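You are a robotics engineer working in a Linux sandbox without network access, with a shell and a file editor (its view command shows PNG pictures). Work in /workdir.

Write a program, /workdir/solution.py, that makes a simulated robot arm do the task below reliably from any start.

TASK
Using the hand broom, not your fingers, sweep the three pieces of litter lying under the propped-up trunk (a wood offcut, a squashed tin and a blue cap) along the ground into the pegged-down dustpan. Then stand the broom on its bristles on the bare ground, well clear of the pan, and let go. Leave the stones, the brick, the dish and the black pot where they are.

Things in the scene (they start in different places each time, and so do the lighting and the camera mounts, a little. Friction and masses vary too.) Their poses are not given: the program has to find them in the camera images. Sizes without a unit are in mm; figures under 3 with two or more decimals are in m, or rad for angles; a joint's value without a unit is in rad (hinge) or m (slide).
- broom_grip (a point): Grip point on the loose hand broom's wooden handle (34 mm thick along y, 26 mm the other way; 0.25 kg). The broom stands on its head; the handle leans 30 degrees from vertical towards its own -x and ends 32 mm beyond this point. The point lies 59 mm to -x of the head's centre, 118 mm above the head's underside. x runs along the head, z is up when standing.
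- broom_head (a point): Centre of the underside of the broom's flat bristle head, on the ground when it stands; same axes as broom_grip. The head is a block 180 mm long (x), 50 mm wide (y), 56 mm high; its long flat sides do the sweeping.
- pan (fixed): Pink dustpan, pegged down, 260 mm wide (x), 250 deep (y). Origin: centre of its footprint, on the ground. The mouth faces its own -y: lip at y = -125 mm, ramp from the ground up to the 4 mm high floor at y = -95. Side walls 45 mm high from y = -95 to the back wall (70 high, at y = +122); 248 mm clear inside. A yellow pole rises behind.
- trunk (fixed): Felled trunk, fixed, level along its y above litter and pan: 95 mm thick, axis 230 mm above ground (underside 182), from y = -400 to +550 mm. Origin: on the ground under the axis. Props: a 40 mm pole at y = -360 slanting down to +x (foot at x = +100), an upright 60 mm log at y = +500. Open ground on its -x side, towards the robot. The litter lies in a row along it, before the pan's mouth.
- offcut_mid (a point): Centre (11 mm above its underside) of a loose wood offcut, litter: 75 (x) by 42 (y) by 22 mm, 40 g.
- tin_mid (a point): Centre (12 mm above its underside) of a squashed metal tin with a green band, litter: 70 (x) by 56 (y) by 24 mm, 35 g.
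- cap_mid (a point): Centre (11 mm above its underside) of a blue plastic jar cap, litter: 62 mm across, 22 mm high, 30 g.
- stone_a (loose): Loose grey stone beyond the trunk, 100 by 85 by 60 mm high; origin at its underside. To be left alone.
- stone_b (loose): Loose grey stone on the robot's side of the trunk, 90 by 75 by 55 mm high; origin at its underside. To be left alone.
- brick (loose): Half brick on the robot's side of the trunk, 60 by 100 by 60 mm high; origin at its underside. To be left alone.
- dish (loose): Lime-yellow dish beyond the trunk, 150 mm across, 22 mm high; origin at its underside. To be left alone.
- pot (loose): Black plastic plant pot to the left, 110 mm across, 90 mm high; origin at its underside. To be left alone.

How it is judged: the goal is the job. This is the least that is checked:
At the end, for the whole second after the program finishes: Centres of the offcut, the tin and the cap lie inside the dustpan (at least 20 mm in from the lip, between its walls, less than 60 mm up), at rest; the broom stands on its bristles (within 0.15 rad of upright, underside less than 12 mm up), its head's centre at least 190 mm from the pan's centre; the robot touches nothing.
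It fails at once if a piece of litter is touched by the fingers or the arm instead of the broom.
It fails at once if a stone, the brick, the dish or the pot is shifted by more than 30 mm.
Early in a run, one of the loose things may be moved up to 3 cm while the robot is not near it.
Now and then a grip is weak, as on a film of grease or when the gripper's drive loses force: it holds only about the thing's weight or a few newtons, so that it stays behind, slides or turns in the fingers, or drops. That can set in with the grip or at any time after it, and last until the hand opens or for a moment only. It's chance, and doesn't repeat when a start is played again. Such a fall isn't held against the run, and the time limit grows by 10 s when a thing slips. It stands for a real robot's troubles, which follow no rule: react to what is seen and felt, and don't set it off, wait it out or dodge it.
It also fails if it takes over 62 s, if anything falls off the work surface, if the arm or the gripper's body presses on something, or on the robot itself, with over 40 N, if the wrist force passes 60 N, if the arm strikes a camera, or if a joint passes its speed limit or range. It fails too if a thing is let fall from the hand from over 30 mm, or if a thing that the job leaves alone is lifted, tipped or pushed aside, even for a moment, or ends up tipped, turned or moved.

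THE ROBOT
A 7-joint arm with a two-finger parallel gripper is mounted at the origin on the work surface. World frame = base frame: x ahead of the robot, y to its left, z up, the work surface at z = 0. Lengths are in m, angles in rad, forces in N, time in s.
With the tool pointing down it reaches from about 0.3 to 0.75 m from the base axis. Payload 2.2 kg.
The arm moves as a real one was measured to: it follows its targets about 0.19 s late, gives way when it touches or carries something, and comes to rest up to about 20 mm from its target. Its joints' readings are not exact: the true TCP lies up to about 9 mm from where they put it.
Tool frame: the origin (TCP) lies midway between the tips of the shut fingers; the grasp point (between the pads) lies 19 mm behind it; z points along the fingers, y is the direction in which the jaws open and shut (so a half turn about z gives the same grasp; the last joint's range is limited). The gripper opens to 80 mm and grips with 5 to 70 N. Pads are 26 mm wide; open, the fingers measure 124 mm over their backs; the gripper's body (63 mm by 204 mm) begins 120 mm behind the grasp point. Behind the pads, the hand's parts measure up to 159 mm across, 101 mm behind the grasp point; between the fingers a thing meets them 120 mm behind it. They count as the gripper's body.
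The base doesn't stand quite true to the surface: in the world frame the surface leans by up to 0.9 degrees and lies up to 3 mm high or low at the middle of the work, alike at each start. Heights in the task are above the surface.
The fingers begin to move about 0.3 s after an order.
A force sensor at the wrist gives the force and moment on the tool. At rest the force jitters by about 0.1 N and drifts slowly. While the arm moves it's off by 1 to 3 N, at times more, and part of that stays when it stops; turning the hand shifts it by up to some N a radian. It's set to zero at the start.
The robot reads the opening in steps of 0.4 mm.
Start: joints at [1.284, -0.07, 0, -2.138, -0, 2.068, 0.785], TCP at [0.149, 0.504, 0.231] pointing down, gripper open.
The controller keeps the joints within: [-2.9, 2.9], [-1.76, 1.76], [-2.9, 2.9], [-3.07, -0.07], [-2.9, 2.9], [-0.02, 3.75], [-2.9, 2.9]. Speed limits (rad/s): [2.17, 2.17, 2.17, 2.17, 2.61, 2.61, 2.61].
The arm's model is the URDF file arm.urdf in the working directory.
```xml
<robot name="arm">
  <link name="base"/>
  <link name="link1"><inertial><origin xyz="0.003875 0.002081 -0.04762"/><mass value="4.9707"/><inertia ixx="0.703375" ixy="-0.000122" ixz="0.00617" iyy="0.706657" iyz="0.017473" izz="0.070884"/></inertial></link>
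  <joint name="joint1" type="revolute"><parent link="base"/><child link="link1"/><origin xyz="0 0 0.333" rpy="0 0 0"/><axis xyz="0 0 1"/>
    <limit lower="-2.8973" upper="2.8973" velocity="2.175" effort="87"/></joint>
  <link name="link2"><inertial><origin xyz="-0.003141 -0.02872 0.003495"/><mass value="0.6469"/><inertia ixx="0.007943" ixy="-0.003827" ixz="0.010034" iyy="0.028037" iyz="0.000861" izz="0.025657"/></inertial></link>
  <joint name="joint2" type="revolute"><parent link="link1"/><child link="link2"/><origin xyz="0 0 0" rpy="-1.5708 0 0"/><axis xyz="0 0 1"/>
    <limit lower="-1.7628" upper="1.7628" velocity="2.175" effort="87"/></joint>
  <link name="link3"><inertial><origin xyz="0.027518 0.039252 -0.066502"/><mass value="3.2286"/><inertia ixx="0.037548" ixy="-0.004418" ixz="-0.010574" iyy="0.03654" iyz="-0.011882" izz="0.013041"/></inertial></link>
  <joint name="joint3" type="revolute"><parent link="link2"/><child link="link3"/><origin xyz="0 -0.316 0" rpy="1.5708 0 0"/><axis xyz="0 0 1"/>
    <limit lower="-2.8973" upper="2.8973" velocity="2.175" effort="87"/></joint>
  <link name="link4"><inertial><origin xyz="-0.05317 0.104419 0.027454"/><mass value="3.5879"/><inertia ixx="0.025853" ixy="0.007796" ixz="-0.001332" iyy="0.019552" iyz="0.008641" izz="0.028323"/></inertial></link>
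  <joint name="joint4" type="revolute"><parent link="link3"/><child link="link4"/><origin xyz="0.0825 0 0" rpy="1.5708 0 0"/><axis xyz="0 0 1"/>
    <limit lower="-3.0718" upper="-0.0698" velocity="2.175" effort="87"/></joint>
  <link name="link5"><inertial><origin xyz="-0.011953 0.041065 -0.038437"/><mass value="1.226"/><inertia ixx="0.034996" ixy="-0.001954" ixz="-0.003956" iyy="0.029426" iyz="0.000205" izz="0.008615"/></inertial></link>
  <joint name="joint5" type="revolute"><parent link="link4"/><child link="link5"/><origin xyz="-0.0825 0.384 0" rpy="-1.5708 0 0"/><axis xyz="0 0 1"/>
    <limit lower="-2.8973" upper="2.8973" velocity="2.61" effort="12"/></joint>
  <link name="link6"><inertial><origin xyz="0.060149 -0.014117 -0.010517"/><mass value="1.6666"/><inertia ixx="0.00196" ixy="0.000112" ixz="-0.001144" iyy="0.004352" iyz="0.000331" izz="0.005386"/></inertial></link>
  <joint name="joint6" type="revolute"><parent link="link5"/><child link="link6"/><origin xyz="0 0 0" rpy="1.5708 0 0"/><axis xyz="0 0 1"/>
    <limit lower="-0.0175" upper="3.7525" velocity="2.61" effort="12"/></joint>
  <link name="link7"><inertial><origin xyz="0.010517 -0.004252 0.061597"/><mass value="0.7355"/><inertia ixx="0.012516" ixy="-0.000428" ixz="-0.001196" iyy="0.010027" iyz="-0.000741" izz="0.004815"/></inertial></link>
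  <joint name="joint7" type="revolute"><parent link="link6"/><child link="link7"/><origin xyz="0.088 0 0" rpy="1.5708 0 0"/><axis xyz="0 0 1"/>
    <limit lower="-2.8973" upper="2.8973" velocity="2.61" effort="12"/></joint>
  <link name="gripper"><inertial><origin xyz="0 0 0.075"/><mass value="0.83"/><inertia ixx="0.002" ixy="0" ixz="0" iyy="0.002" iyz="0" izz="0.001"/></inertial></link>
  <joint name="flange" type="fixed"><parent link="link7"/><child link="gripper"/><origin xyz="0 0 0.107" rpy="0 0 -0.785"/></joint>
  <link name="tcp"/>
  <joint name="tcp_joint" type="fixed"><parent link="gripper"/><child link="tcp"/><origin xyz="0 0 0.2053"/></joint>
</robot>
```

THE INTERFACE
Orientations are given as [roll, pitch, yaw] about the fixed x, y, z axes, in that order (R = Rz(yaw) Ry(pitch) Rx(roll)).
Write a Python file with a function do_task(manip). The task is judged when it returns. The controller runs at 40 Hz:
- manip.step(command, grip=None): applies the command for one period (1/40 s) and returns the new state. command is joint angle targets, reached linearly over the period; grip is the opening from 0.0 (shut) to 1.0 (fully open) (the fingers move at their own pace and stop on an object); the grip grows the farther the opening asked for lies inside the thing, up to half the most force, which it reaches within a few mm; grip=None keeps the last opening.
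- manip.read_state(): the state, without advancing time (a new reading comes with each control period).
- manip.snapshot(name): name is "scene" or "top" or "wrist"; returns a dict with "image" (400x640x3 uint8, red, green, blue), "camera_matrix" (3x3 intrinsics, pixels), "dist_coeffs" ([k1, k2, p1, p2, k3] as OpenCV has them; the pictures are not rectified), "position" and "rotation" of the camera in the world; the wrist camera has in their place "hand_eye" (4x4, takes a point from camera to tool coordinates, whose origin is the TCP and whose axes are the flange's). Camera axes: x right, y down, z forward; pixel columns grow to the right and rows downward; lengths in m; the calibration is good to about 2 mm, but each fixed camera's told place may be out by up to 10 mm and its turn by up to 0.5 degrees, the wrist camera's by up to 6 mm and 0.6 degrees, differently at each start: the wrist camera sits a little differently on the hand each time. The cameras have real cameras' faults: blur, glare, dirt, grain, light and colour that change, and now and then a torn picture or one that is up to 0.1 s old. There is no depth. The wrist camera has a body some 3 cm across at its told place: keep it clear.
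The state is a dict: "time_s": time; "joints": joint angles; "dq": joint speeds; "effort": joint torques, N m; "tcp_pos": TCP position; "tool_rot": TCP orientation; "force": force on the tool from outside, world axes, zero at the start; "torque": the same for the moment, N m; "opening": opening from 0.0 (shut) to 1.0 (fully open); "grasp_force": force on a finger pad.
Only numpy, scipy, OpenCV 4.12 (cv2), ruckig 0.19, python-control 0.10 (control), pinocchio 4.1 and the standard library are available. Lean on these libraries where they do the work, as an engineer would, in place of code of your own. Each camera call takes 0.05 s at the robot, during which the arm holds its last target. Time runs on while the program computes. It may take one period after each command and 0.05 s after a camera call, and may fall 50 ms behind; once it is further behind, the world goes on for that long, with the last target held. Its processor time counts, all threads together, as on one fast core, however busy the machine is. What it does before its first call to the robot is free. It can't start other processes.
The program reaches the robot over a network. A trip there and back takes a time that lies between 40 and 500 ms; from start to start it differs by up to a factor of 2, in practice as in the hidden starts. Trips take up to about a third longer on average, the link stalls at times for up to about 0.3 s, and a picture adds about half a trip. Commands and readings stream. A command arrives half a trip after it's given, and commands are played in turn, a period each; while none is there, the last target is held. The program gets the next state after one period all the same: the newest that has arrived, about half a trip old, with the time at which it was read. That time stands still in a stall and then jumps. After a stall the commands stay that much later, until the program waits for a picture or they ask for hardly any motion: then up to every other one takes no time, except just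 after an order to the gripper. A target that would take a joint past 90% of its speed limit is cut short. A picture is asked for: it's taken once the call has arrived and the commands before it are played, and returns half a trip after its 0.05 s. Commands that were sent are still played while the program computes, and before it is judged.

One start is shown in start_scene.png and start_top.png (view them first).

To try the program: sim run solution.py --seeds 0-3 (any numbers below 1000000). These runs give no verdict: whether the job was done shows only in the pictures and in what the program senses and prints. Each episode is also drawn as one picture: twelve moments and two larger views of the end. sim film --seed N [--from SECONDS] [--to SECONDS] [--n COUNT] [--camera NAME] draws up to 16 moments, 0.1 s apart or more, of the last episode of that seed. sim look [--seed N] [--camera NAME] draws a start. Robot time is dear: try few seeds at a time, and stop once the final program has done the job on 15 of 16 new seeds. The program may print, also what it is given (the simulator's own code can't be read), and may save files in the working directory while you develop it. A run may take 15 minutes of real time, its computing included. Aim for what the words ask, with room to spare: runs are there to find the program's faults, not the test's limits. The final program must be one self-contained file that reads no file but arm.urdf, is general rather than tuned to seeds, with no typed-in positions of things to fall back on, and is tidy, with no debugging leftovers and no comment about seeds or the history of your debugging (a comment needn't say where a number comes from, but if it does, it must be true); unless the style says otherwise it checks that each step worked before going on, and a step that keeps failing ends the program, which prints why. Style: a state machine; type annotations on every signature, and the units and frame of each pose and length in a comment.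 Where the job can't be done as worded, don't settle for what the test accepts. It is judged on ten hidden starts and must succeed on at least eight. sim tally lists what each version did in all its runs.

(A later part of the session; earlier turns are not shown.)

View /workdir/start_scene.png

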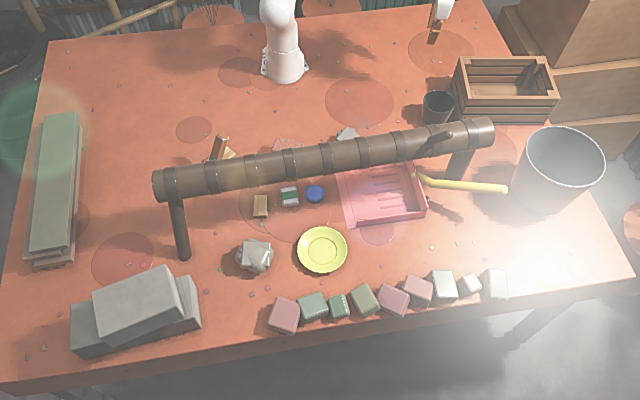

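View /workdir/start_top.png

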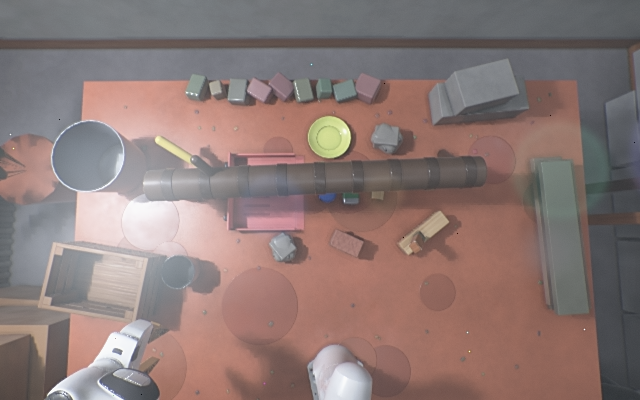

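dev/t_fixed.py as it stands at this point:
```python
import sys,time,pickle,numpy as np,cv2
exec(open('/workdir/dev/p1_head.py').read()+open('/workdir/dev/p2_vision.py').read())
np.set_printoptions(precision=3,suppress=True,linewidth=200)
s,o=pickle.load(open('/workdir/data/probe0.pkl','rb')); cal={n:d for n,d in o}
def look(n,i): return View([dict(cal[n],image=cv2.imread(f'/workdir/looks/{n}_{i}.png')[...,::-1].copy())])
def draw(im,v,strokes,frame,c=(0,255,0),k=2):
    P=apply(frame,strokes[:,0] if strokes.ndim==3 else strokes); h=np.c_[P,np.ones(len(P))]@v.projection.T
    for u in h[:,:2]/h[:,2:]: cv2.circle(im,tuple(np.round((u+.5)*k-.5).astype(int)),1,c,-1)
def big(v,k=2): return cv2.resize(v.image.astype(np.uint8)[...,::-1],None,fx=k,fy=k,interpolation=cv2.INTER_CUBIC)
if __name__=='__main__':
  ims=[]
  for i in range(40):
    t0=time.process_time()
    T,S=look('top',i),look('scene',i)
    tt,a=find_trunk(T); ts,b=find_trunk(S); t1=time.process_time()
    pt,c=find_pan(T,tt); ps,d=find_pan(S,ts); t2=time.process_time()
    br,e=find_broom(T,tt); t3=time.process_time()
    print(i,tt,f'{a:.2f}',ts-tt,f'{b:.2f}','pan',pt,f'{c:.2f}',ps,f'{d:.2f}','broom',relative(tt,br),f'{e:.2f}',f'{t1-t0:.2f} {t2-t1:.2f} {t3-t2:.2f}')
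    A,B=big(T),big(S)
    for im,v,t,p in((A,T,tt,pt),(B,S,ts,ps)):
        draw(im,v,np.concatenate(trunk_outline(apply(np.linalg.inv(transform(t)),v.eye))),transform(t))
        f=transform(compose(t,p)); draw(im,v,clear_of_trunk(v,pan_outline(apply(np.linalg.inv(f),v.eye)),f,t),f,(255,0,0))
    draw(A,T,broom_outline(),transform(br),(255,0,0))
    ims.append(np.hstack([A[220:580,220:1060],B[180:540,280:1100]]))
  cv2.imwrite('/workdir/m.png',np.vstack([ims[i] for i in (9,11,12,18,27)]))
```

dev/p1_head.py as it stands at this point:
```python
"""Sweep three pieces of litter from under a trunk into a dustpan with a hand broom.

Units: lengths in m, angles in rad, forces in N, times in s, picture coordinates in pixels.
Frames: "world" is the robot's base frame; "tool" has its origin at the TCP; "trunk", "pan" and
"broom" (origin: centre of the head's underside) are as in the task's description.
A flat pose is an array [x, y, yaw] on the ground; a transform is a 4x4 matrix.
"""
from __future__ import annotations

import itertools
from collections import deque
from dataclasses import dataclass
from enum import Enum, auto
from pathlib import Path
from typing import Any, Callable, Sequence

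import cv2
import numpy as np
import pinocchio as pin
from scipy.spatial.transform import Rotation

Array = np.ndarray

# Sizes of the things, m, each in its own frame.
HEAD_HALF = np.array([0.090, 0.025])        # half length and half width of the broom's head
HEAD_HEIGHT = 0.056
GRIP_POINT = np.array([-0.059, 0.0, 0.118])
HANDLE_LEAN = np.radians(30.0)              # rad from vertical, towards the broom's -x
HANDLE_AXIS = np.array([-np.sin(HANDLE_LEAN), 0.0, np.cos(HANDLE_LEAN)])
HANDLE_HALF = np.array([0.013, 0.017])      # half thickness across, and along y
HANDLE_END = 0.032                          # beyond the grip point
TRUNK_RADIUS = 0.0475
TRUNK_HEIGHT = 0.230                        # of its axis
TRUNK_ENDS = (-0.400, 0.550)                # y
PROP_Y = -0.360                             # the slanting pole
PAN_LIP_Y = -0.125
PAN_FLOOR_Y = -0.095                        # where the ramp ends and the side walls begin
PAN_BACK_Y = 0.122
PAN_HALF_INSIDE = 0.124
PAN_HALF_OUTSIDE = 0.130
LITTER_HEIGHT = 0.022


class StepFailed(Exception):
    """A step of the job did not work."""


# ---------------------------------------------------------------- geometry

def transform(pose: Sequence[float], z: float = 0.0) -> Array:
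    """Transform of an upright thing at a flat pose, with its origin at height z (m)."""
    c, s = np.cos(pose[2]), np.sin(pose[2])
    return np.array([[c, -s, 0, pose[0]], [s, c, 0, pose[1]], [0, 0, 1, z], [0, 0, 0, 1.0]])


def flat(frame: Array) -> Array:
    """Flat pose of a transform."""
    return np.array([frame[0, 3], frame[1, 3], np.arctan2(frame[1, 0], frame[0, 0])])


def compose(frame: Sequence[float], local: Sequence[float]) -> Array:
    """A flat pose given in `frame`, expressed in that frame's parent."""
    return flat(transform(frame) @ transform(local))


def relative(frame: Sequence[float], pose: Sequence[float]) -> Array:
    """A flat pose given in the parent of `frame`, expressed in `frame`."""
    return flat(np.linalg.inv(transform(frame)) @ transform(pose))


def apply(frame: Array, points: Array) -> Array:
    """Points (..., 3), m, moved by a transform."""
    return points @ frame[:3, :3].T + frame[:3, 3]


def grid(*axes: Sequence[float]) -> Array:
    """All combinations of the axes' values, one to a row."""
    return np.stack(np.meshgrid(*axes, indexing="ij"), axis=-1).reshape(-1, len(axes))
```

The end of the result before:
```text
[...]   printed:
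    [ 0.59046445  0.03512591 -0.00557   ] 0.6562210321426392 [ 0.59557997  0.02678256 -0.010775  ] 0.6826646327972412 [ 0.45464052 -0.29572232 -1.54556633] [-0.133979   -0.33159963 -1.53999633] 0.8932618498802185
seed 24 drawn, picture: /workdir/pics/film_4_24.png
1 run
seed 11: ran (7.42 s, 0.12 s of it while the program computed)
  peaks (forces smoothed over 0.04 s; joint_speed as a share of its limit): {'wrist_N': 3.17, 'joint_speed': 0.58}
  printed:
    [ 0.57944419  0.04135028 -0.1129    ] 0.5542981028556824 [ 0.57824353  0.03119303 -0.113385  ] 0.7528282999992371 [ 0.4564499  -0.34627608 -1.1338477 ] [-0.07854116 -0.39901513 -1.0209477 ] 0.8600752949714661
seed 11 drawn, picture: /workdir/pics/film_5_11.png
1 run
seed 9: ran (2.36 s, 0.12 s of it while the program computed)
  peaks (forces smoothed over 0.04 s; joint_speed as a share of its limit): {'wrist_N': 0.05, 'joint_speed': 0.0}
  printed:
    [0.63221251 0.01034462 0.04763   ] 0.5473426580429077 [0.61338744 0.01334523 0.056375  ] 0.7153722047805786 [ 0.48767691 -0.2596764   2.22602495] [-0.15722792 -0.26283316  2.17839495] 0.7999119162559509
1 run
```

```bash
cd /workdir; cat > dev/v1.py <<'E'
from t_fixed import *
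import glob, kin
import matplotlib; matplotlib.use('Agg'); import matplotlib.pyplot as plt
ims=[]
fs=sorted(glob.glob('/workdir/data/probe1_*'))
for f in fs[:4]:
    log,shots=pickle.load(open(f,'rb'))
    ims.append(np.hstack([shots[7][1]['image'],shots[8][1]['image']])[...,::-1])
    print(shots[0][1]['position'],shots[3][1]['position'],shots[7][1]['hand_eye'][:3,3], log[-1][1]['joints']-log[-1][0], log[-1][1]['force'],log[-1][1]['tcp_pos']-kin.fk(log[-1][0])[:3,3])
cv2.imwrite('/workdir/m.png',np.vstack(ims))
log,_=pickle.load(open(fs[0],'rb'))
qc=np.array([l[0] for l in log]); qm=np.array([l[1]['joints'] for l in log]); F=np.array([l[1]['force'] for l in log]); t=np.array([l[1]['time_s'] for l in log])
fig,ax=plt.subplots(3,3,figsize=(15,10)); ax=ax.ravel()
for j in range(7):
    for d in (8,10,12): ax[j].plot(qm[d:,j]-qc[:-d,j],label=str(d))
    ax[j].plot(np.gradient(qc[:,j])*2,'k:'); ax[j].grid()
ax[0].legend(); ax[7].plot(F); ax[8].plot(np.diff(t)); plt.savefig('/workdir/m2.png')
E
cd dev; python3 v1.py
```

View /workdir/m.png

View /workdir/m2.png

```text
[0.423 0.064 1.259] [ 1.383 -0.099  1.349] [ 0.074 -0.011 -0.185] [ 0.018 -0.005 -0.018 -0.017  0.02  -0.008 -0.015] [ 0.084  0.128 -0.199] [-0.009  0.004 -0.009]
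[0.419 0.073 1.275] [ 1.395 -0.098  1.339] [ 0.074 -0.011 -0.185] [ 0.019  0.008 -0.017  0.005  0.021 -0.024 -0.017] [-0.363  0.045  0.111] [-0.005  0.004 -0.006]
[0.426 0.079 1.259] [ 1.391 -0.106  1.316] [ 0.074 -0.011 -0.185] [ 0.019  0.008 -0.017  0.005  0.021 -0.021 -0.017] [0.526 0.076 0.09 ] [-0.005  0.004 -0.005]
[0.411 0.048 1.278] [ 1.371 -0.09   1.339] [ 0.074 -0.011 -0.185] [ 0.017  0.015 -0.015  0.009  0.02  -0.027 -0.019] [-0.212  0.713 -0.297] [-0.004  0.005 -0.008]
```

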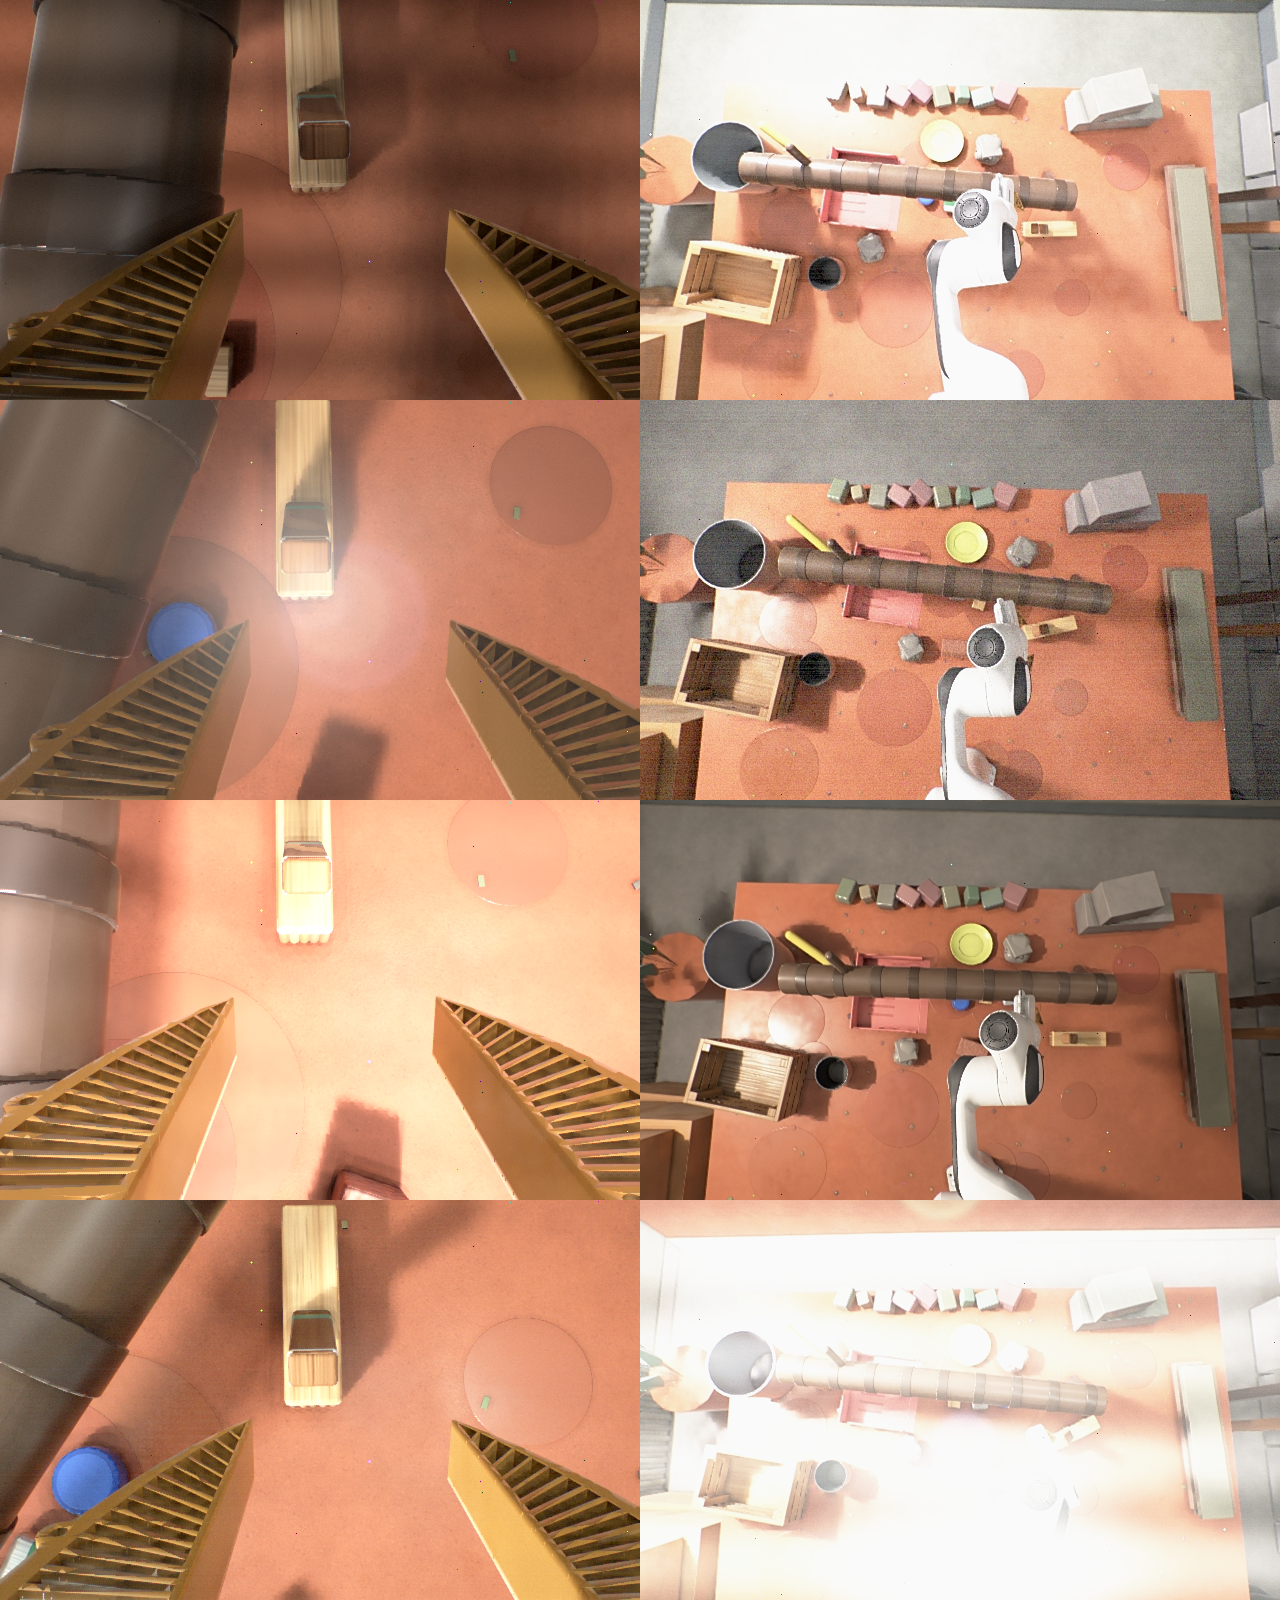

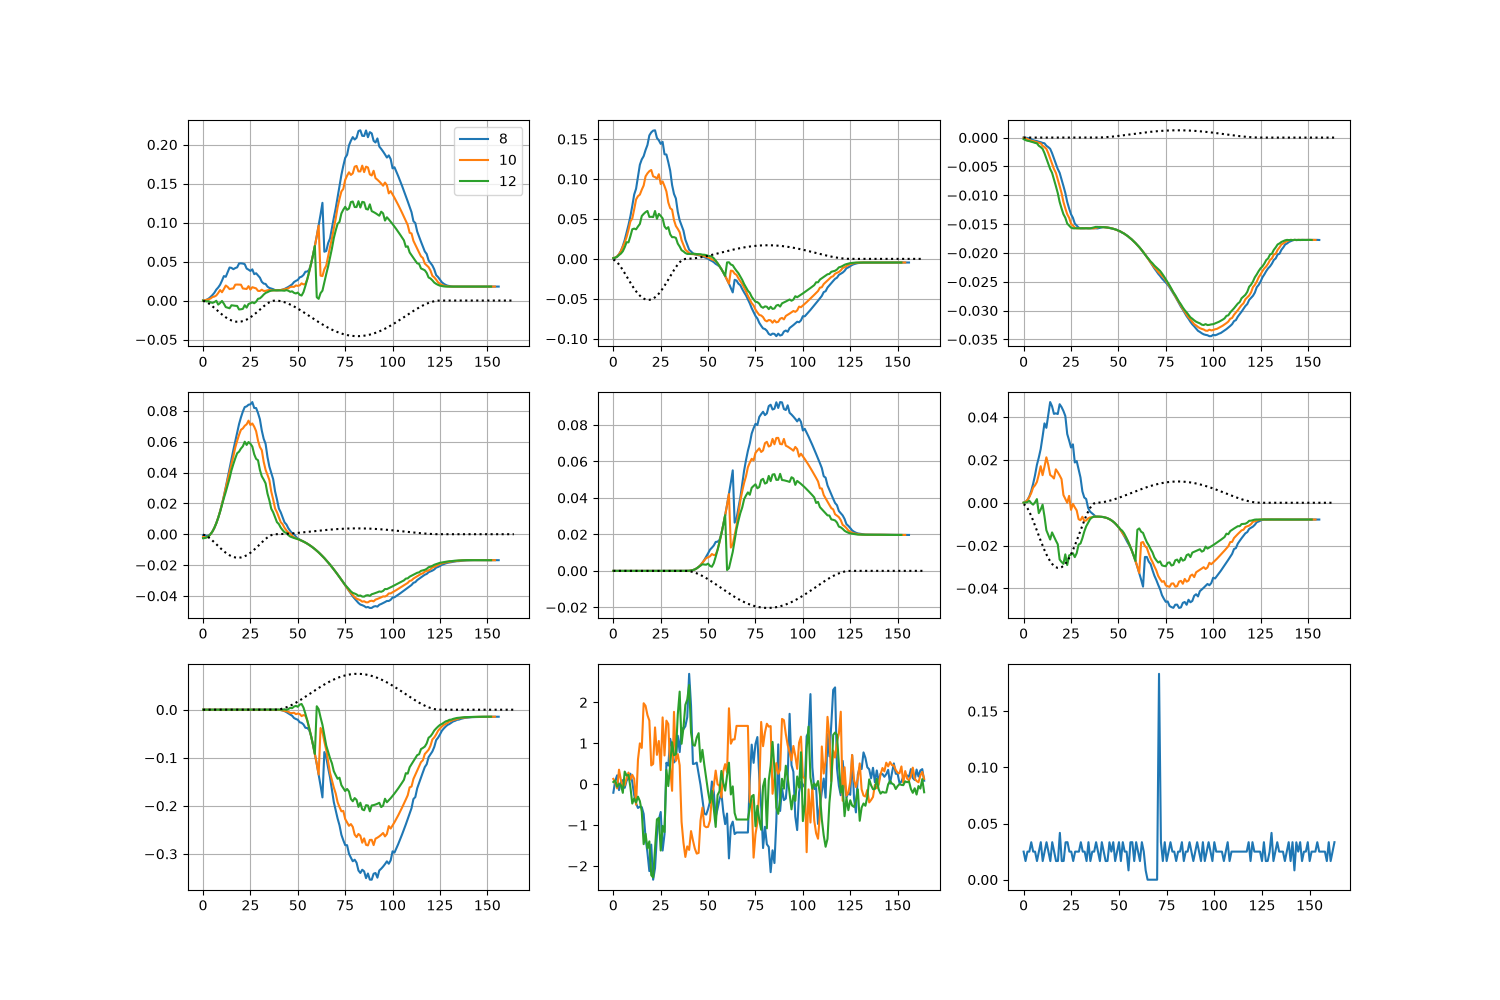

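```bash
cd /workdir/dev; cat > ident.py <<'E'
import glob,pickle,numpy as np,kin,pinocchio as pin
import matplotlib; matplotlib.use('Agg'); import matplotlib.pyplot as plt
np.set_printoptions(precision=3,suppress=True,linewidth=200)
fs=sorted(glob.glob('/workdir/data/probe1_*'))[:4]
fig,ax=plt.subplots(4,7,figsize=(24,12))
for k,f in enumerate(fs):
    log,_=pickle.load(open(f,'rb'))
    qc=np.array([l[0] for l in log]); qm=np.array([l[1]['joints'] for l in log]); dq=np.array([l[1]['dq'] for l in log]); ef=np.array([l[1]['effort'] for l in log])
    g=np.array([pin.computeGeneralizedGravity(kin.M,kin.D,q).copy() for q in qm])
    J=pin.computeFrameJacobian(kin.M,kin.D,qm[-1],kin.F,pin.LOCAL_WORLD_ALIGNED)
    J7=pin.computeFrameJacobian(kin.M,kin.D,qm[-1],kin.M.getFrameId('gripper'),pin.LOCAL_WORLD_ALIGNED)
    for JJ in (J,J7):
        K=np.diag([40,30,50,25,35,25,10])+JJ.T@np.diag([750,750,750,15,15,15])@JJ
        print(K@(qc[-1]-qm[-1]), K@(qc[0]-qm[0]))
    print('eff',(ef-g)[-10:].mean(0),(ef-g)[0])
    for j in range(7): ax[k,j].plot((ef-g)[:,j]); ax[k,j].plot(dq[:,j]); ax[k,j].grid()
plt.tight_layout(); plt.savefig('/workdir/m2.png',dpi=70)
E
python3 ident.py
```

View /workdir/m2.png

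```text
[-1.485 -3.72   0.372  6.495 -2.642  2.721  0.331] [-0.014 -0.006 -0.013 -0.003 -0.004 -0.008  0.   ]
[-0.821 -2.231  0.861  3.924 -1.14   1.206  0.331] [-0.013 -0.01  -0.012  0.002 -0.001 -0.003  0.   ]
eff [-0.706 -1.38   0.984  2.381 -1.07   0.822  0.378] [ 0.178 -1.107  0.187  0.946  0.005  0.319  0.081]
[-1.622 -2.88   0.327  4.101 -2.116  2.353  0.329] [-0.013 -0.006 -0.01  -0.    -0.005 -0.006  0.001]
[-0.803 -1.768  0.883  1.575 -1.034  1.172  0.329] [-0.01  -0.007 -0.009  0.002 -0.001 -0.002  0.001]
eff [-0.723 -1.389  0.986  0.911 -1.041  1.03   0.36 ] [ 0.15  -1.119  0.172  1.029 -0.012  0.248  0.065]
[-1.683 -2.787  0.21   3.812 -2.249  2.108  0.329] [-0.017 -0.013 -0.012  0.004 -0.007 -0.011  0.001]
[-0.837 -1.869  0.854  1.586 -1.076  1.057  0.329] [-0.012 -0.016 -0.009  0.008 -0.002 -0.004  0.001]
eff [-0.731 -1.432  0.982  0.895 -1.067  0.926  0.383] [ 0.158 -1.108  0.16   0.984  0.035  0.258  0.053]
[-1.651 -3.818  0.2    4.852 -1.716  2.797  0.328] [-0.004 -0.009 -0.001  0.     0.001 -0.005  0.   ]
[-0.7   -2.49   0.792  1.828 -0.902  1.401  0.328] [-0.002 -0.011  0.     0.003  0.001 -0.002  0.   ]
eff [-0.709 -1.911  0.832  1.055 -0.931  1.255  0.374] [ 0.219 -1.109  0.163  0.988  0.003  0.245  0.052]
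```

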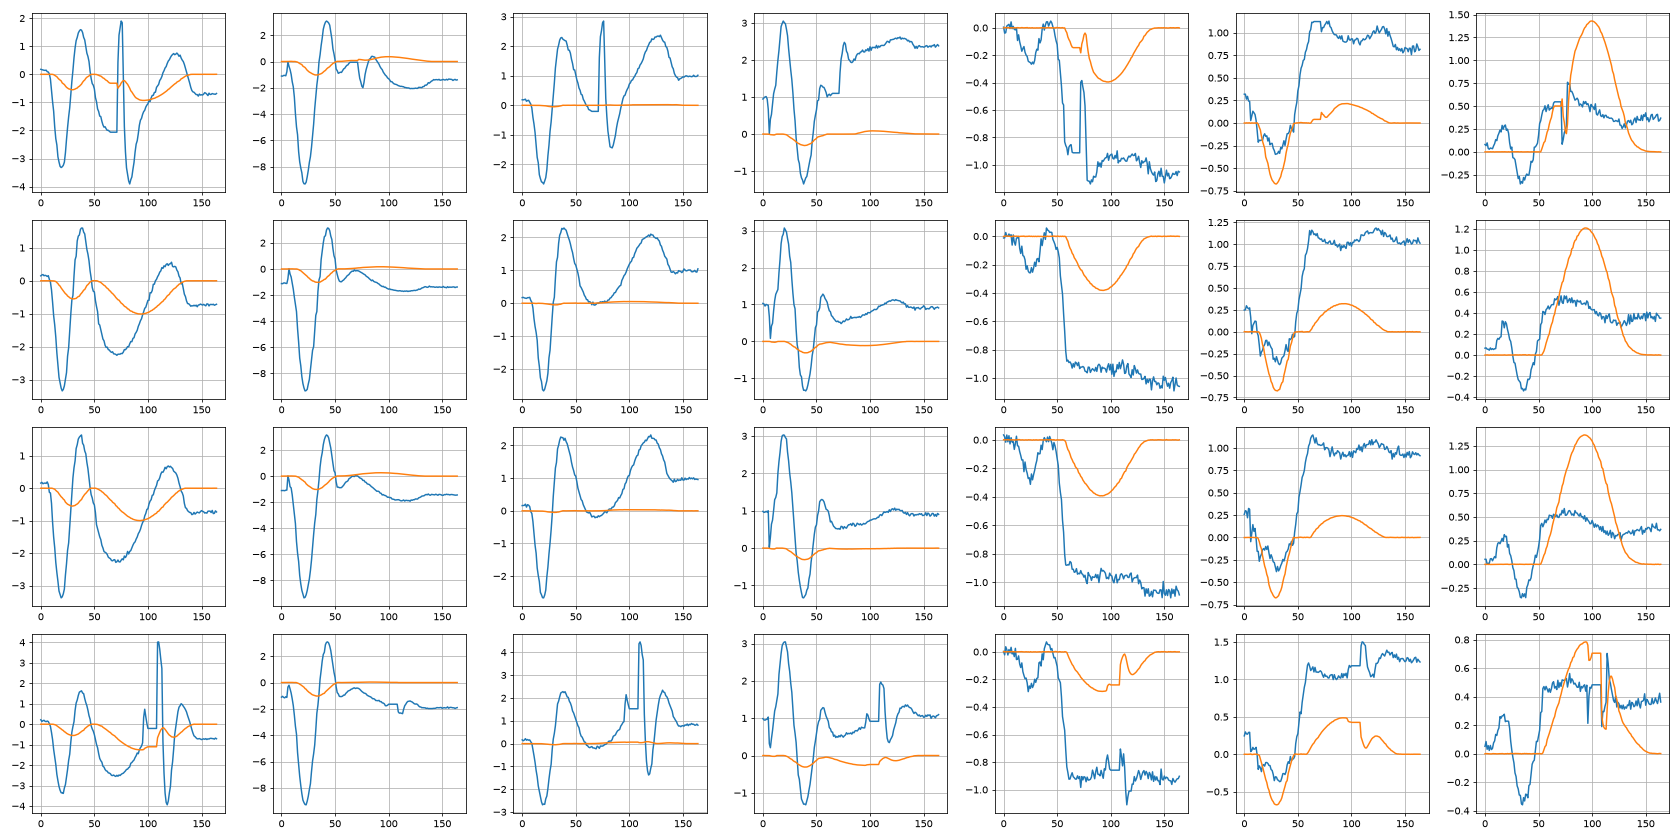

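```bash
cd /workdir/dev; cat > ident2.py <<'E'
import glob,pickle,numpy as np,kin,pinocchio as pin
np.set_printoptions(precision=2,suppress=True,linewidth=200)
fs=sorted(glob.glob('/workdir/data/probe1_*'))[1:3]
G=kin.M.getFrameId('gripper')
for f in fs:
  log,_=pickle.load(open(f,'rb'))
  qc=np.array([l[0] for l in log]); qm=np.array([l[1]['joints'] for l in log]); dq=np.array([l[1]['dq'] for l in log]); ef=np.array([l[1]['effort'] for l in log]); t=np.array([l[1]['time_s'] for l in log])
  tc=np.arange(len(t))/40; tc+=np.mean(t-tc)
  best=None
  for d in np.arange(0.05,0.3,0.005):
    A=[];b=[]
    for i in range(12,len(t)):
        e=np.array([np.interp(t[i]-d,tc,qc[:,j]) for j in range(7)])-qm[i]
        J=pin.computeFrameJacobian(kin.M,kin.D,qm[i],G,pin.LOCAL_WORLD_ALIGNED); P=J[:3].T@J[:3]; R=J[3:].T@J[3:]
        A.append(np.c_[np.diag(e),P@e,R@e,-np.diag(dq[i]),-P@dq[i],-R@dq[i]]); b.append(ef[i]-pin.computeGeneralizedGravity(kin.M,kin.D,qm[i]))
    A=np.vstack(A); b=np.concatenate(b); x=np.linalg.lstsq(A,b)[0]; r=np.std(A@x-b)
    if best is None or r<best[0]: best=(r,d,x)
  print(best)
  # friction
  ddq=np.gradient(dq,tc,axis=0)
  tau=ef-np.array([pin.rnea(kin.M,kin.D,q,v,a).copy() for q,v,a in zip(qm,dq,ddq)])
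  for j in range(7):
    p=dq[:,j]>0.02; n=dq[:,j]<-0.02
    print(j, 'pos',np.median(tau[p,j]) if p.any() else None,'neg',np.median(tau[n,j]) if n.any() else None)
E
python3 ident2.py
```

```text
(np.float64(0.05377129424244638), np.float64(0.17999999999999994), array([ 38.85,  32.05,  57.8 ,  24.03,  36.38,  23.98,  11.89, 399.68,  15.12,   5.26,   7.54,   7.56,   5.51,   3.53,   2.32,   1.63,  34.9 ,   1.87]))
0 pos None neg -0.9071899340927759
1 pos -0.9556408297843806 neg -2.9179121390568294
2 pos 0.9441986904713728 neg -0.4619191062174016
3 pos None neg 0.8937310911509435
4 pos None neg -0.9293917224994186
5 pos 1.0777167869412274 neg -0.164311217885855
6 pos 0.42604483350783345 neg None
(np.float64(0.05594353085795278), np.float64(0.14999999999999997), array([ 36.78,  33.04,  58.8 ,  22.98,  35.59,  22.79,  12.06, 375.8 ,  15.9 ,   5.16,   7.66,   7.98,   5.3 ,   3.61,   2.21,   1.68,  33.57,   2.05]))
0 pos None neg -0.9153807174221271
1 pos -0.971554755170569 neg -2.94253391133271
2 pos 0.9476746924849646 neg -0.41839118734971775
3 pos None neg 0.9266589292292018
4 pos None neg -0.9596525438672072
5 pos 1.015962982545827 neg -0.16235422635780328
6 pos 0.4312178945565759 neg None
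```

```bash
cd /workdir/dev; cat >> p2_vision.py <<'E'

def find_litter(view: View, trunk: Array, pan: Array, obstacles: Sequence[Array]) -> dict[str, tuple[Array, float]]:
    """Centre (x, y in m, trunk frame) and contrast of each piece of litter, in the lane or in the pan.

    `trunk` is this view's flat pose, world; `pan` and the `obstacles` (x, y, radius) are in its frame."""
    low, high, cell = np.array([-0.075, -0.32]), np.array([0.17, pan[1] + PAN_BACK_Y]), 0.003
    plan = cv2.GaussianBlur(view.plan(transform(trunk, LITTER_HEIGHT), low, high, cell), (0, 0), 0.8)
    red, green, blue = np.moveaxis(plan / (plan.mean(axis=2, keepdims=True) + 40), 2, 0)
    free = np.ones(plan.shape[:2], np.float32)

    def claim(centre: Array, radius: float) -> None:
        """Rule out a disc (m, trunk frame) for the pieces still to be found."""
        cv2.circle(free, np.round((centre[:2] - low) / cell).astype(int).tolist(), round(radius / cell), 0.0, -1)

    for obstacle in obstacles:
        claim(obstacle, obstacle[2] + 0.01)
    found = {}
    for name, feature, half in (("cap", blue - red, (0.031,)),
                                ("tin", 2 * green - red - blue + 2 * (green - red), (0.020,)),
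                                ("offcut", tint(plan, view.ground), (0.0375, 0.021))):
        feature = np.where(free > 0, feature, np.median(feature))
        (pose, contrast), = patches(feature, half, low, cell)
        found[name] = (pose[:2], contrast)
        claim(pose, 0.036)
    return found


def find_round(view: View, trunk: Array, feature: Callable[[Array], Array], radius: float, z: float,
               xs: Sequence[float], ys: Sequence[float]) -> tuple[Array, float]:
    """A roundish thing between `xs` and `ys` (m, trunk frame) at height z: (x, y, radius), and its contrast."""
    low, cell = (xs[0], ys[0]), 0.004
    plan = view.plan(transform(trunk, z), low, (xs[1], ys[1]), cell)
    (pose, contrast), = patches(feature(plan), (radius,), low, cell)
    return np.array([pose[0], pose[1], radius]), contrast


def find_brick(view: View, trunk: Array, xs: Sequence[float], ys: Sequence[float]) -> tuple[Array, float]:
    """The brick's flat pose between `xs` and `ys` (m, trunk frame), and the fit's score."""
    strokes = outline(rectangle(BRICK_HALF, BRICK_HEIGHT))
    poses = grid(np.arange(*xs, 0.006), np.arange(*ys, 0.006), np.arange(0, np.pi, np.pi / 14))
    frame, _ = best_fit(view, strokes, transform(trunk) @ upright(poses), 1.0)
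    frame, score = refine(view, strokes, frame, (0.006, 0.006, 0.15), 0.0)
    return relative(trunk, flat(frame)), score
E
sed -i 's/^LITTER_HEIGHT = 0.022/LITTER_HEIGHT = 0.022\nBRICK_HALF = np.array([0.030, 0.050])\nBRICK_HEIGHT = 0.060/' p1_head.py
cat > t_obst.py <<'E'
from t_fixed import *
cal['top']=dict(cal['top'],position=np.array([0.42,0.06,1.268])); cal['scene']=dict(cal['scene'],position=np.array([1.385,-0.1,1.338]))
ims=[]
for i in range(40):
    T,S=look('top',i),look('scene',i)
    (tt,a),(ts,b)=find_trunk([T,S]); ps,d=find_pan(S,ts); br,e=find_broom(T,tt)
    t0=time.process_time()
    dish=find_round(S,ts,lambda p:tint(p,S.ground),0.075,0.022,(0.07,0.36),(-0.3,0.3))
    sa=find_round(S,ts,lambda p:-redness(p)-2*abs(tint(p,S.ground)),0.05,0.035,(0.07,0.30),(-0.3,0.2))
    sb=find_round(T,tt,lambda p:-redness(p)-2*abs(tint(p,T.ground)),0.045,0.04,(-0.32,-0.09),(-0.1,0.35))
    t1=time.process_time()
    bk=find_brick(T,tt,(-0.28,-0.11),(-0.2,0.2)); t2=time.process_time()
    L=find_litter(S,ts,ps,[dish[0],sa[0]])
    f=lambda r:f'{r[0][0]*1000:4.0f},{r[0][1]*1000:4.0f}({r[1]:.2f})'
    print(i,'pan',f((ps,d)),'dish',f(dish),'sa',f(sa),'sb',f(sb),'bk',f(bk),*[k+f(v) for k,v in L.items()],'broom',relative(tt,br),f'{e:.2f} {t1-t0:.2f} {t2-t1:.2f}')
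    A=S.plan(transform(ts,.022),(-.1,-.35),(.3,.45),.002).astype(np.uint8)[...,::-1].copy(); B=T.plan(transform(tt,.05),(-.3,-.55),(-.05,.35),.002).astype(np.uint8)[...,::-1].copy()
    for (p,_),c in zip(L.values(),[(255,0,0),(0,255,0),(0,255,255)]): cv2.circle(A,(int((p[0]+.1)*500),int((p[1]+.35)*500)),20,c,1)
    for p,_ in (dish,sa): cv2.circle(A,(int((p[0]+.1)*500),int((p[1]+.35)*500)),int(p[2]*500),(0,0,0),1)
    for p in (sb[0],bk[0],apply(transform(relative(tt,br)),GRIP_POINT)): cv2.circle(B,(int((p[0]+.3)*500),int((p[1]+.55)*500)),4,(0,255,0),-1)
    ims.append(cv2.resize(np.hstack([B,np.vstack([A,np.zeros((50,201,3),np.uint8)])]),None,fx=.62,fy=.62,interpolation=cv2.INTER_AREA))
cv2.imwrite('/workdir/m.png',np.vstack([np.hstack(ims[i:i+8]) for i in range(0,40,8)]))
E
python3 t_obst.py
```

View /workdir/m.png

```text
0 pan   16, 290(0.39) dish  190,  24(0.21) sa  158,-144(0.22) sb -208, 212(0.23) bk -202,  17(0.79) cap   0,-137(0.67) tin   0, -62(1.00) offcut   6,  34(0.09) broom [-0.129 -0.335 -0.998] 0.71 0.00 0.09
1 pan   -7, 266(0.80) dish  190,   4(0.13) sa  170,-180(0.17) sb -204, 172(0.29) bk -202,  46(0.81) cap  -6, -47(0.60) tin -21,  46(0.83) offcut   3,-143(0.10) broom [-0.175 -0.36  -1.128] 0.77 0.01 0.05
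2 pan    3, 284(0.63) dish  186,  28(0.12) sa  166,-172(0.23) sb -208, 172(0.28) bk -197, -80(0.52) cap  -9,-137(0.87) tin   6,  49(0.97) offcut  -6, -44(0.10) broom [-0.101 -0.297 -1.24 ] 0.86 0.01 0.05
3 pan   -4, 267(0.72) dish  186,  40(0.11) sa  162,-168(0.24) sb -196, 184(0.28) bk -187, -16(0.77) cap  -3, -47(0.84) tin -18,  46(1.00) offcut   6,-140(0.08) broom [-0.098 -0.376 -0.924] 0.77 0.00 0.04
4 pan    7, 257(0.53) dish  186,   4(0.15) sa  162,-144(0.25) sb -204, 192(0.28) bk -206,  40(0.68) cap  15,  37(0.83) tin   6,-134(0.92) offcut  -3, -47(0.09) broom [-0.105 -0.466 -1.112] 0.92 0.00 0.05
5 pan   -7, 264(0.43) dish  182,   8(0.19) sa  170,-180(0.29) sb -212, 208(0.21) bk -203, -20(0.82) cap  -9,  37(0.79) tin -15, -32(0.99) offcut -21,-137(0.12) broom [-0.144 -0.38  -0.986] 0.78 0.01 0.05
6 pan    2, 274(0.48) dish  182,  24(0.23) sa  162,-196(0.25) sb -200, 196(0.29) bk -195,   2(0.39) cap   3,-143(0.73) tin -24,  22(0.86) offcut -21, -44(0.09) broom [-0.144 -0.42  -0.974] 0.61 0.01 0.04
7 pan   -4, 304(0.55) dish  186,  36(0.22) sa  166,-168(0.20) sb -208, 192(0.26) bk -211,  24(0.80) cap  -9, -38(0.85) tin   9,  61(0.91) offcut   9,-131(0.09) broom [-0.136 -0.452 -1.505] 0.74 0.00 0.05
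8 pan    7, 264(0.60) dish  190,  28(0.09) sa  154,-176(0.30) sb -204, 200(0.25) bk -199, -25(0.67) cap  -3, -53(0.73) tin  -9,  28(0.96) offcut  -6,-140(0.08) broom [-0.174 -0.469 -1.637] 0.87 0.01 0.04
9 pan    3, 295(0.62) dish  194,   8(0.14) sa  170,-156(0.24) sb -208, 180(0.28) bk -196, -25(0.81) cap -18,-140(0.75) tin -30, -35(1.13) offcut -12,  40(0.12) broom [-0.158 -0.266 -0.959] 0.76 0.00 0.04
10 pan   -9, 254(0.61) dish  182,  16(0.16) sa  154,-184(0.23) sb -196, 168(0.28) bk -192, -14(0.79) cap  -3, -44(0.79) tin -27,  49(1.08) offcut -12,-134(0.10) broom [-0.103 -0.375 -1.1  ] 0.89 0.00 0.04
11 pan   -7, 290(0.71) dish  190,   4(0.20) sa  154,-152(0.25) sb -196, 172(0.09) bk -202, 158(0.33) cap  15,-140(0.83) tin  -6, -44(0.93) offcut   0,  34(0.09) broom [-0.076 -0.403 -1.025] 0.83 0.01 0.04
12 pan  -12, 246(0.63) dish  190,   0(0.11) sa  166,-164(0.14) sb -204, 208(0.26) bk -206, -33(0.59) cap  -6,  34(0.49) tin -27, -47(0.71) offcut   9,-143(0.08) broom [-0.075 -0.397 -1.479] 0.90 0.00 0.04
13 pan  -10, 285(0.74) dish  178,  -4(0.11) sa  166,-200(0.26) sb -204, 168(0.19) bk -196,   9(0.72) cap   9,-140(0.78) tin -12,  37(1.04) offcut -18, -53(0.11) broom [-0.114 -0.373 -0.955] 0.75 0.00 0.05
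14 pan    1, 274(0.40) dish  182,  28(0.09) sa  150,-188(0.28) sb -204, 220(0.23) bk -192,  47(0.87) cap   3, -44(0.77) tin -24,  49(0.89) offcut  -6,-137(0.09) broom [-0.155 -0.343 -1.143] 0.81 0.00 0.04
15 pan    1, 251(0.57) dish  182,   4(0.21) sa  166,-176(0.13) sb -200, 172(0.29) bk -205,  -8(0.89) cap   0, -44(0.56) tin -15,  43(0.76) offcut  -6,-137(0.08) broom [-0.079 -0.454 -0.868] 0.70 0.01 0.05
16 pan   -6, 247(0.53) dish  194,  28(0.09) sa  150,-196(0.06) sb -208, 160(0.24) bk -196, -30(0.60) cap   6,  37(0.25) tin -24, -38(0.29) offcut -15,-134(0.05) broom [-0.139 -0.38  -1.457] 0.57 0.00 0.04
17 pan   -9, 270(0.58) dish  186,  24(0.17) sa  162,-176(0.27) sb -204, 224(0.28) bk -196,  26(0.78) cap -12, -35(0.62) tin   3,-140(0.76) offcut -21, 391(0.06) broom [-0.135 -0.343 -0.928] 0.63 0.01 0.04
18 pan    5, 277(0.56) dish  182,   8(0.19) sa  170,-176(0.13) sb -200, 176(0.32) bk -190, -11(1.00) cap  15, -41(0.59) tin   3,  52(0.87) offcut   0,-140(0.09) broom [-0.087 -0.387 -0.771] 0.59 0.01 0.04
19 pan    3, 273(0.70) dish  194,  20(0.13) sa  158,-176(0.28) sb -200, 192(0.22) bk -191,   8(0.82) cap   0, -53(0.90) tin -15,-134(1.02) offcut   0,  28(0.08) broom [-0.11  -0.423 -0.874] 0.81 0.01 0.05
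20 pan   -3, 253(0.60) dish  178,  28(0.21) sa  162,-164(0.23) sb -204, 168(0.24) bk -192,  23(0.83) cap   3,-131(0.80) tin -21, -38(0.99) offcut   9,  37(0.09) broom [-0.116 -0.368 -1.033] 0.80 0.01 0.05
21 pan    8, 297(0.51) dish  178,  16(0.25) sa  158,-156(0.12) sb -212, 216(0.24) bk -203,  16(0.77) cap   9,-137(0.47) tin   0, -44(0.53) offcut -18,  34(0.07) broom [-0.102 -0.419 -1.292] 0.81 0.01 0.04
22 pan   -7, 303(0.56) dish  178,  12(0.22) sa  158,-140(0.26) sb -212, 208(0.13) bk -202,  48(0.57) cap  -3, -41(0.80) tin -24,-137(0.85) offcut  -3,  40(0.09) broom [-0.166 -0.41  -1.104] 0.76 0.01 0.04
23 pan   -4, 279(0.59) dish  186,  16(0.21) sa  150,-156(0.15) sb -196, 208(0.24) bk -190,   5(0.74) cap   9,-146(0.88) tin -21, -47(1.14) offcut   0,  31(0.14) broom [-0.099 -0.409 -0.767] 0.73 0.01 0.04
24 pan    3, 274(0.55) dish  182,   8(0.15) sa  162,-156(0.21) sb -204, 212(0.21) bk -194,  -9(0.79) cap -18,  34(0.85) tin   0,-131(0.88) offcut  15, -53(0.10) broom [-0.134 -0.338 -1.54 ] 0.89 0.01 0.09
25 pan  -14, 245(0.64) dish  182,  -4(0.17) sa  158,-168(0.09) sb -200, 164(0.24) bk -191, 165(0.43) cap  -9, -50(0.44) tin  -9,  43(0.46) offcut -18,-146(0.05) broom [-0.132 -0.287 -1.143] 0.76 0.00 0.05
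26 pan    3, 274(0.66) dish  182,  16(0.20) sa  154,-156(0.22) sb -200, 180(0.23) bk -189,  18(0.83) cap  15, -47(0.71) tin  -9,-149(0.73) offcut   0,  40(0.10) broom [-0.124 -0.301 -0.898] 0.83 0.01 0.05
27 pan   -1, 293(0.48) dish  182,  20(0.13) sa  166,-176(0.26) sb -208, 184(0.24) bk -208,  38(0.79) cap  -3,-125(0.42) tin   9, -41(0.59) offcut -12, 415(0.08) broom [-0.105 -0.437 -0.951] 0.71 0.00 0.04
28 pan   -7, 264(0.64) dish  190,  32(0.23) sa  170,-172(0.25) sb -196, 208(0.26) bk -202, -29(0.69) cap  -9,  37(0.71) tin  -6,-143(0.97) offcut  12, -53(0.08) broom [-0.104 -0.512 -1.417] 0.71 0.00 0.05
29 pan    2, 251(0.51) dish  182,  12(0.19) sa  170,-148(0.14) sb -204, 192(0.22) bk -211,  18(0.76) cap  15, -32(0.53) tin   3,  58(0.67) offcut -21,-128(0.08) broom [-0.105 -0.401 -0.947] 0.64 0.01 0.05
30 pan   -3, 288(0.60) dish  182,  32(0.17) sa  154,-144(0.16) sb -208, 176(0.24) bk -208,  -8(0.65) cap  -3,-140(0.71) tin  -6,  46(0.94) offcut  15, -50(0.11) broom [-0.133 -0.447 -1.26 ] 0.74 0.01 0.05
31 pan    5, 245(0.63) dish  190,  16(0.16) sa  162,-192(0.25) sb -200, 200(0.26) bk -202,  21(0.57) cap  -6,  34(0.85) tin  -3, -56(0.93) offcut  18,-140(0.09) broom [-0.144 -0.295 -0.785] 0.77 0.01 0.05
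32 pan    4, 298(0.58) dish  186,   8(0.12) sa  166,-192(0.25) sb -204, 188(0.16) bk -189,  27(0.71) cap   3, -44(0.85) tin -12,  43(0.99) offcut   9,-140(0.09) broom [-0.078 -0.486 -0.924] 0.64 0.00 0.04
33 pan   -8, 259(0.63) dish  186,  20(0.15) sa  154,-192(0.23) sb -200, 224(0.22) bk -206,  21(0.70) cap -18, -53(0.80) tin  -3,  37(1.08) offcut -15,-140(0.10) broom [-0.139 -0.329 -0.808] 0.68 0.00 0.04
34 pan   -6, 288(0.39) dish  178,  16(0.24) sa  162,-200(0.28) sb -204, 192(0.21) bk -198, -20(0.51) cap   3, -50(0.89) tin   0,  40(0.90) offcut  -6,-137(0.11) broom [-0.136 -0.413 -1.391] 0.95 0.01 0.05
35 pan   -3, 243(0.65) dish  186,   0(0.09) sa  158,-140(0.24) sb -212, 196(0.25) bk -206, -39(0.79) cap  18, -50(0.73) tin   9,-125(0.95) offcut -18,  37(0.10) broom [-0.186 -0.399 -1.048] 0.64 0.00 0.05
36 pan    2, 266(0.75) dish  194,   4(0.13) sa  158,-180(0.17) sb -208, 196(0.21) bk -195, -30(0.90) cap  -9,-143(0.71) tin  -3, -56(0.75) offcut  -9,  34(0.09) broom [-0.102 -0.444 -1.131] 0.86 0.01 0.05
37 pan   -9, 255(0.58) dish  190,  12(0.27) sa  154,-184(0.21) sb -216, 188(0.24) bk -216, -14(0.54) cap  -9,-149(0.90) tin -18,  25(1.00) offcut  -9, -59(0.13) broom [-0.163 -0.426  2.121] 0.81 0.01 0.05
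38 pan    2, 254(0.51) dish  194,  32(0.03) sa  162,-220(0.06) sb -200, 176(0.25) bk -207,   9(0.62) cap  -3,  40(0.14) tin   0, -53(0.22) offcut  -3,-137(0.03) broom [-0.139 -0.396 -1.131] 0.76 0.00 0.05
39 pan    4, 279(0.54) dish  190,   0(0.21) sa  166,-176(0.11) sb -200, 176(0.27) bk -207,   8(0.72) cap   3,  37(0.55) tin -18, -47(0.70) offcut  15,-143(0.07) broom [-0.129 -0.411 -0.928] 0.72 0.01 0.04
```

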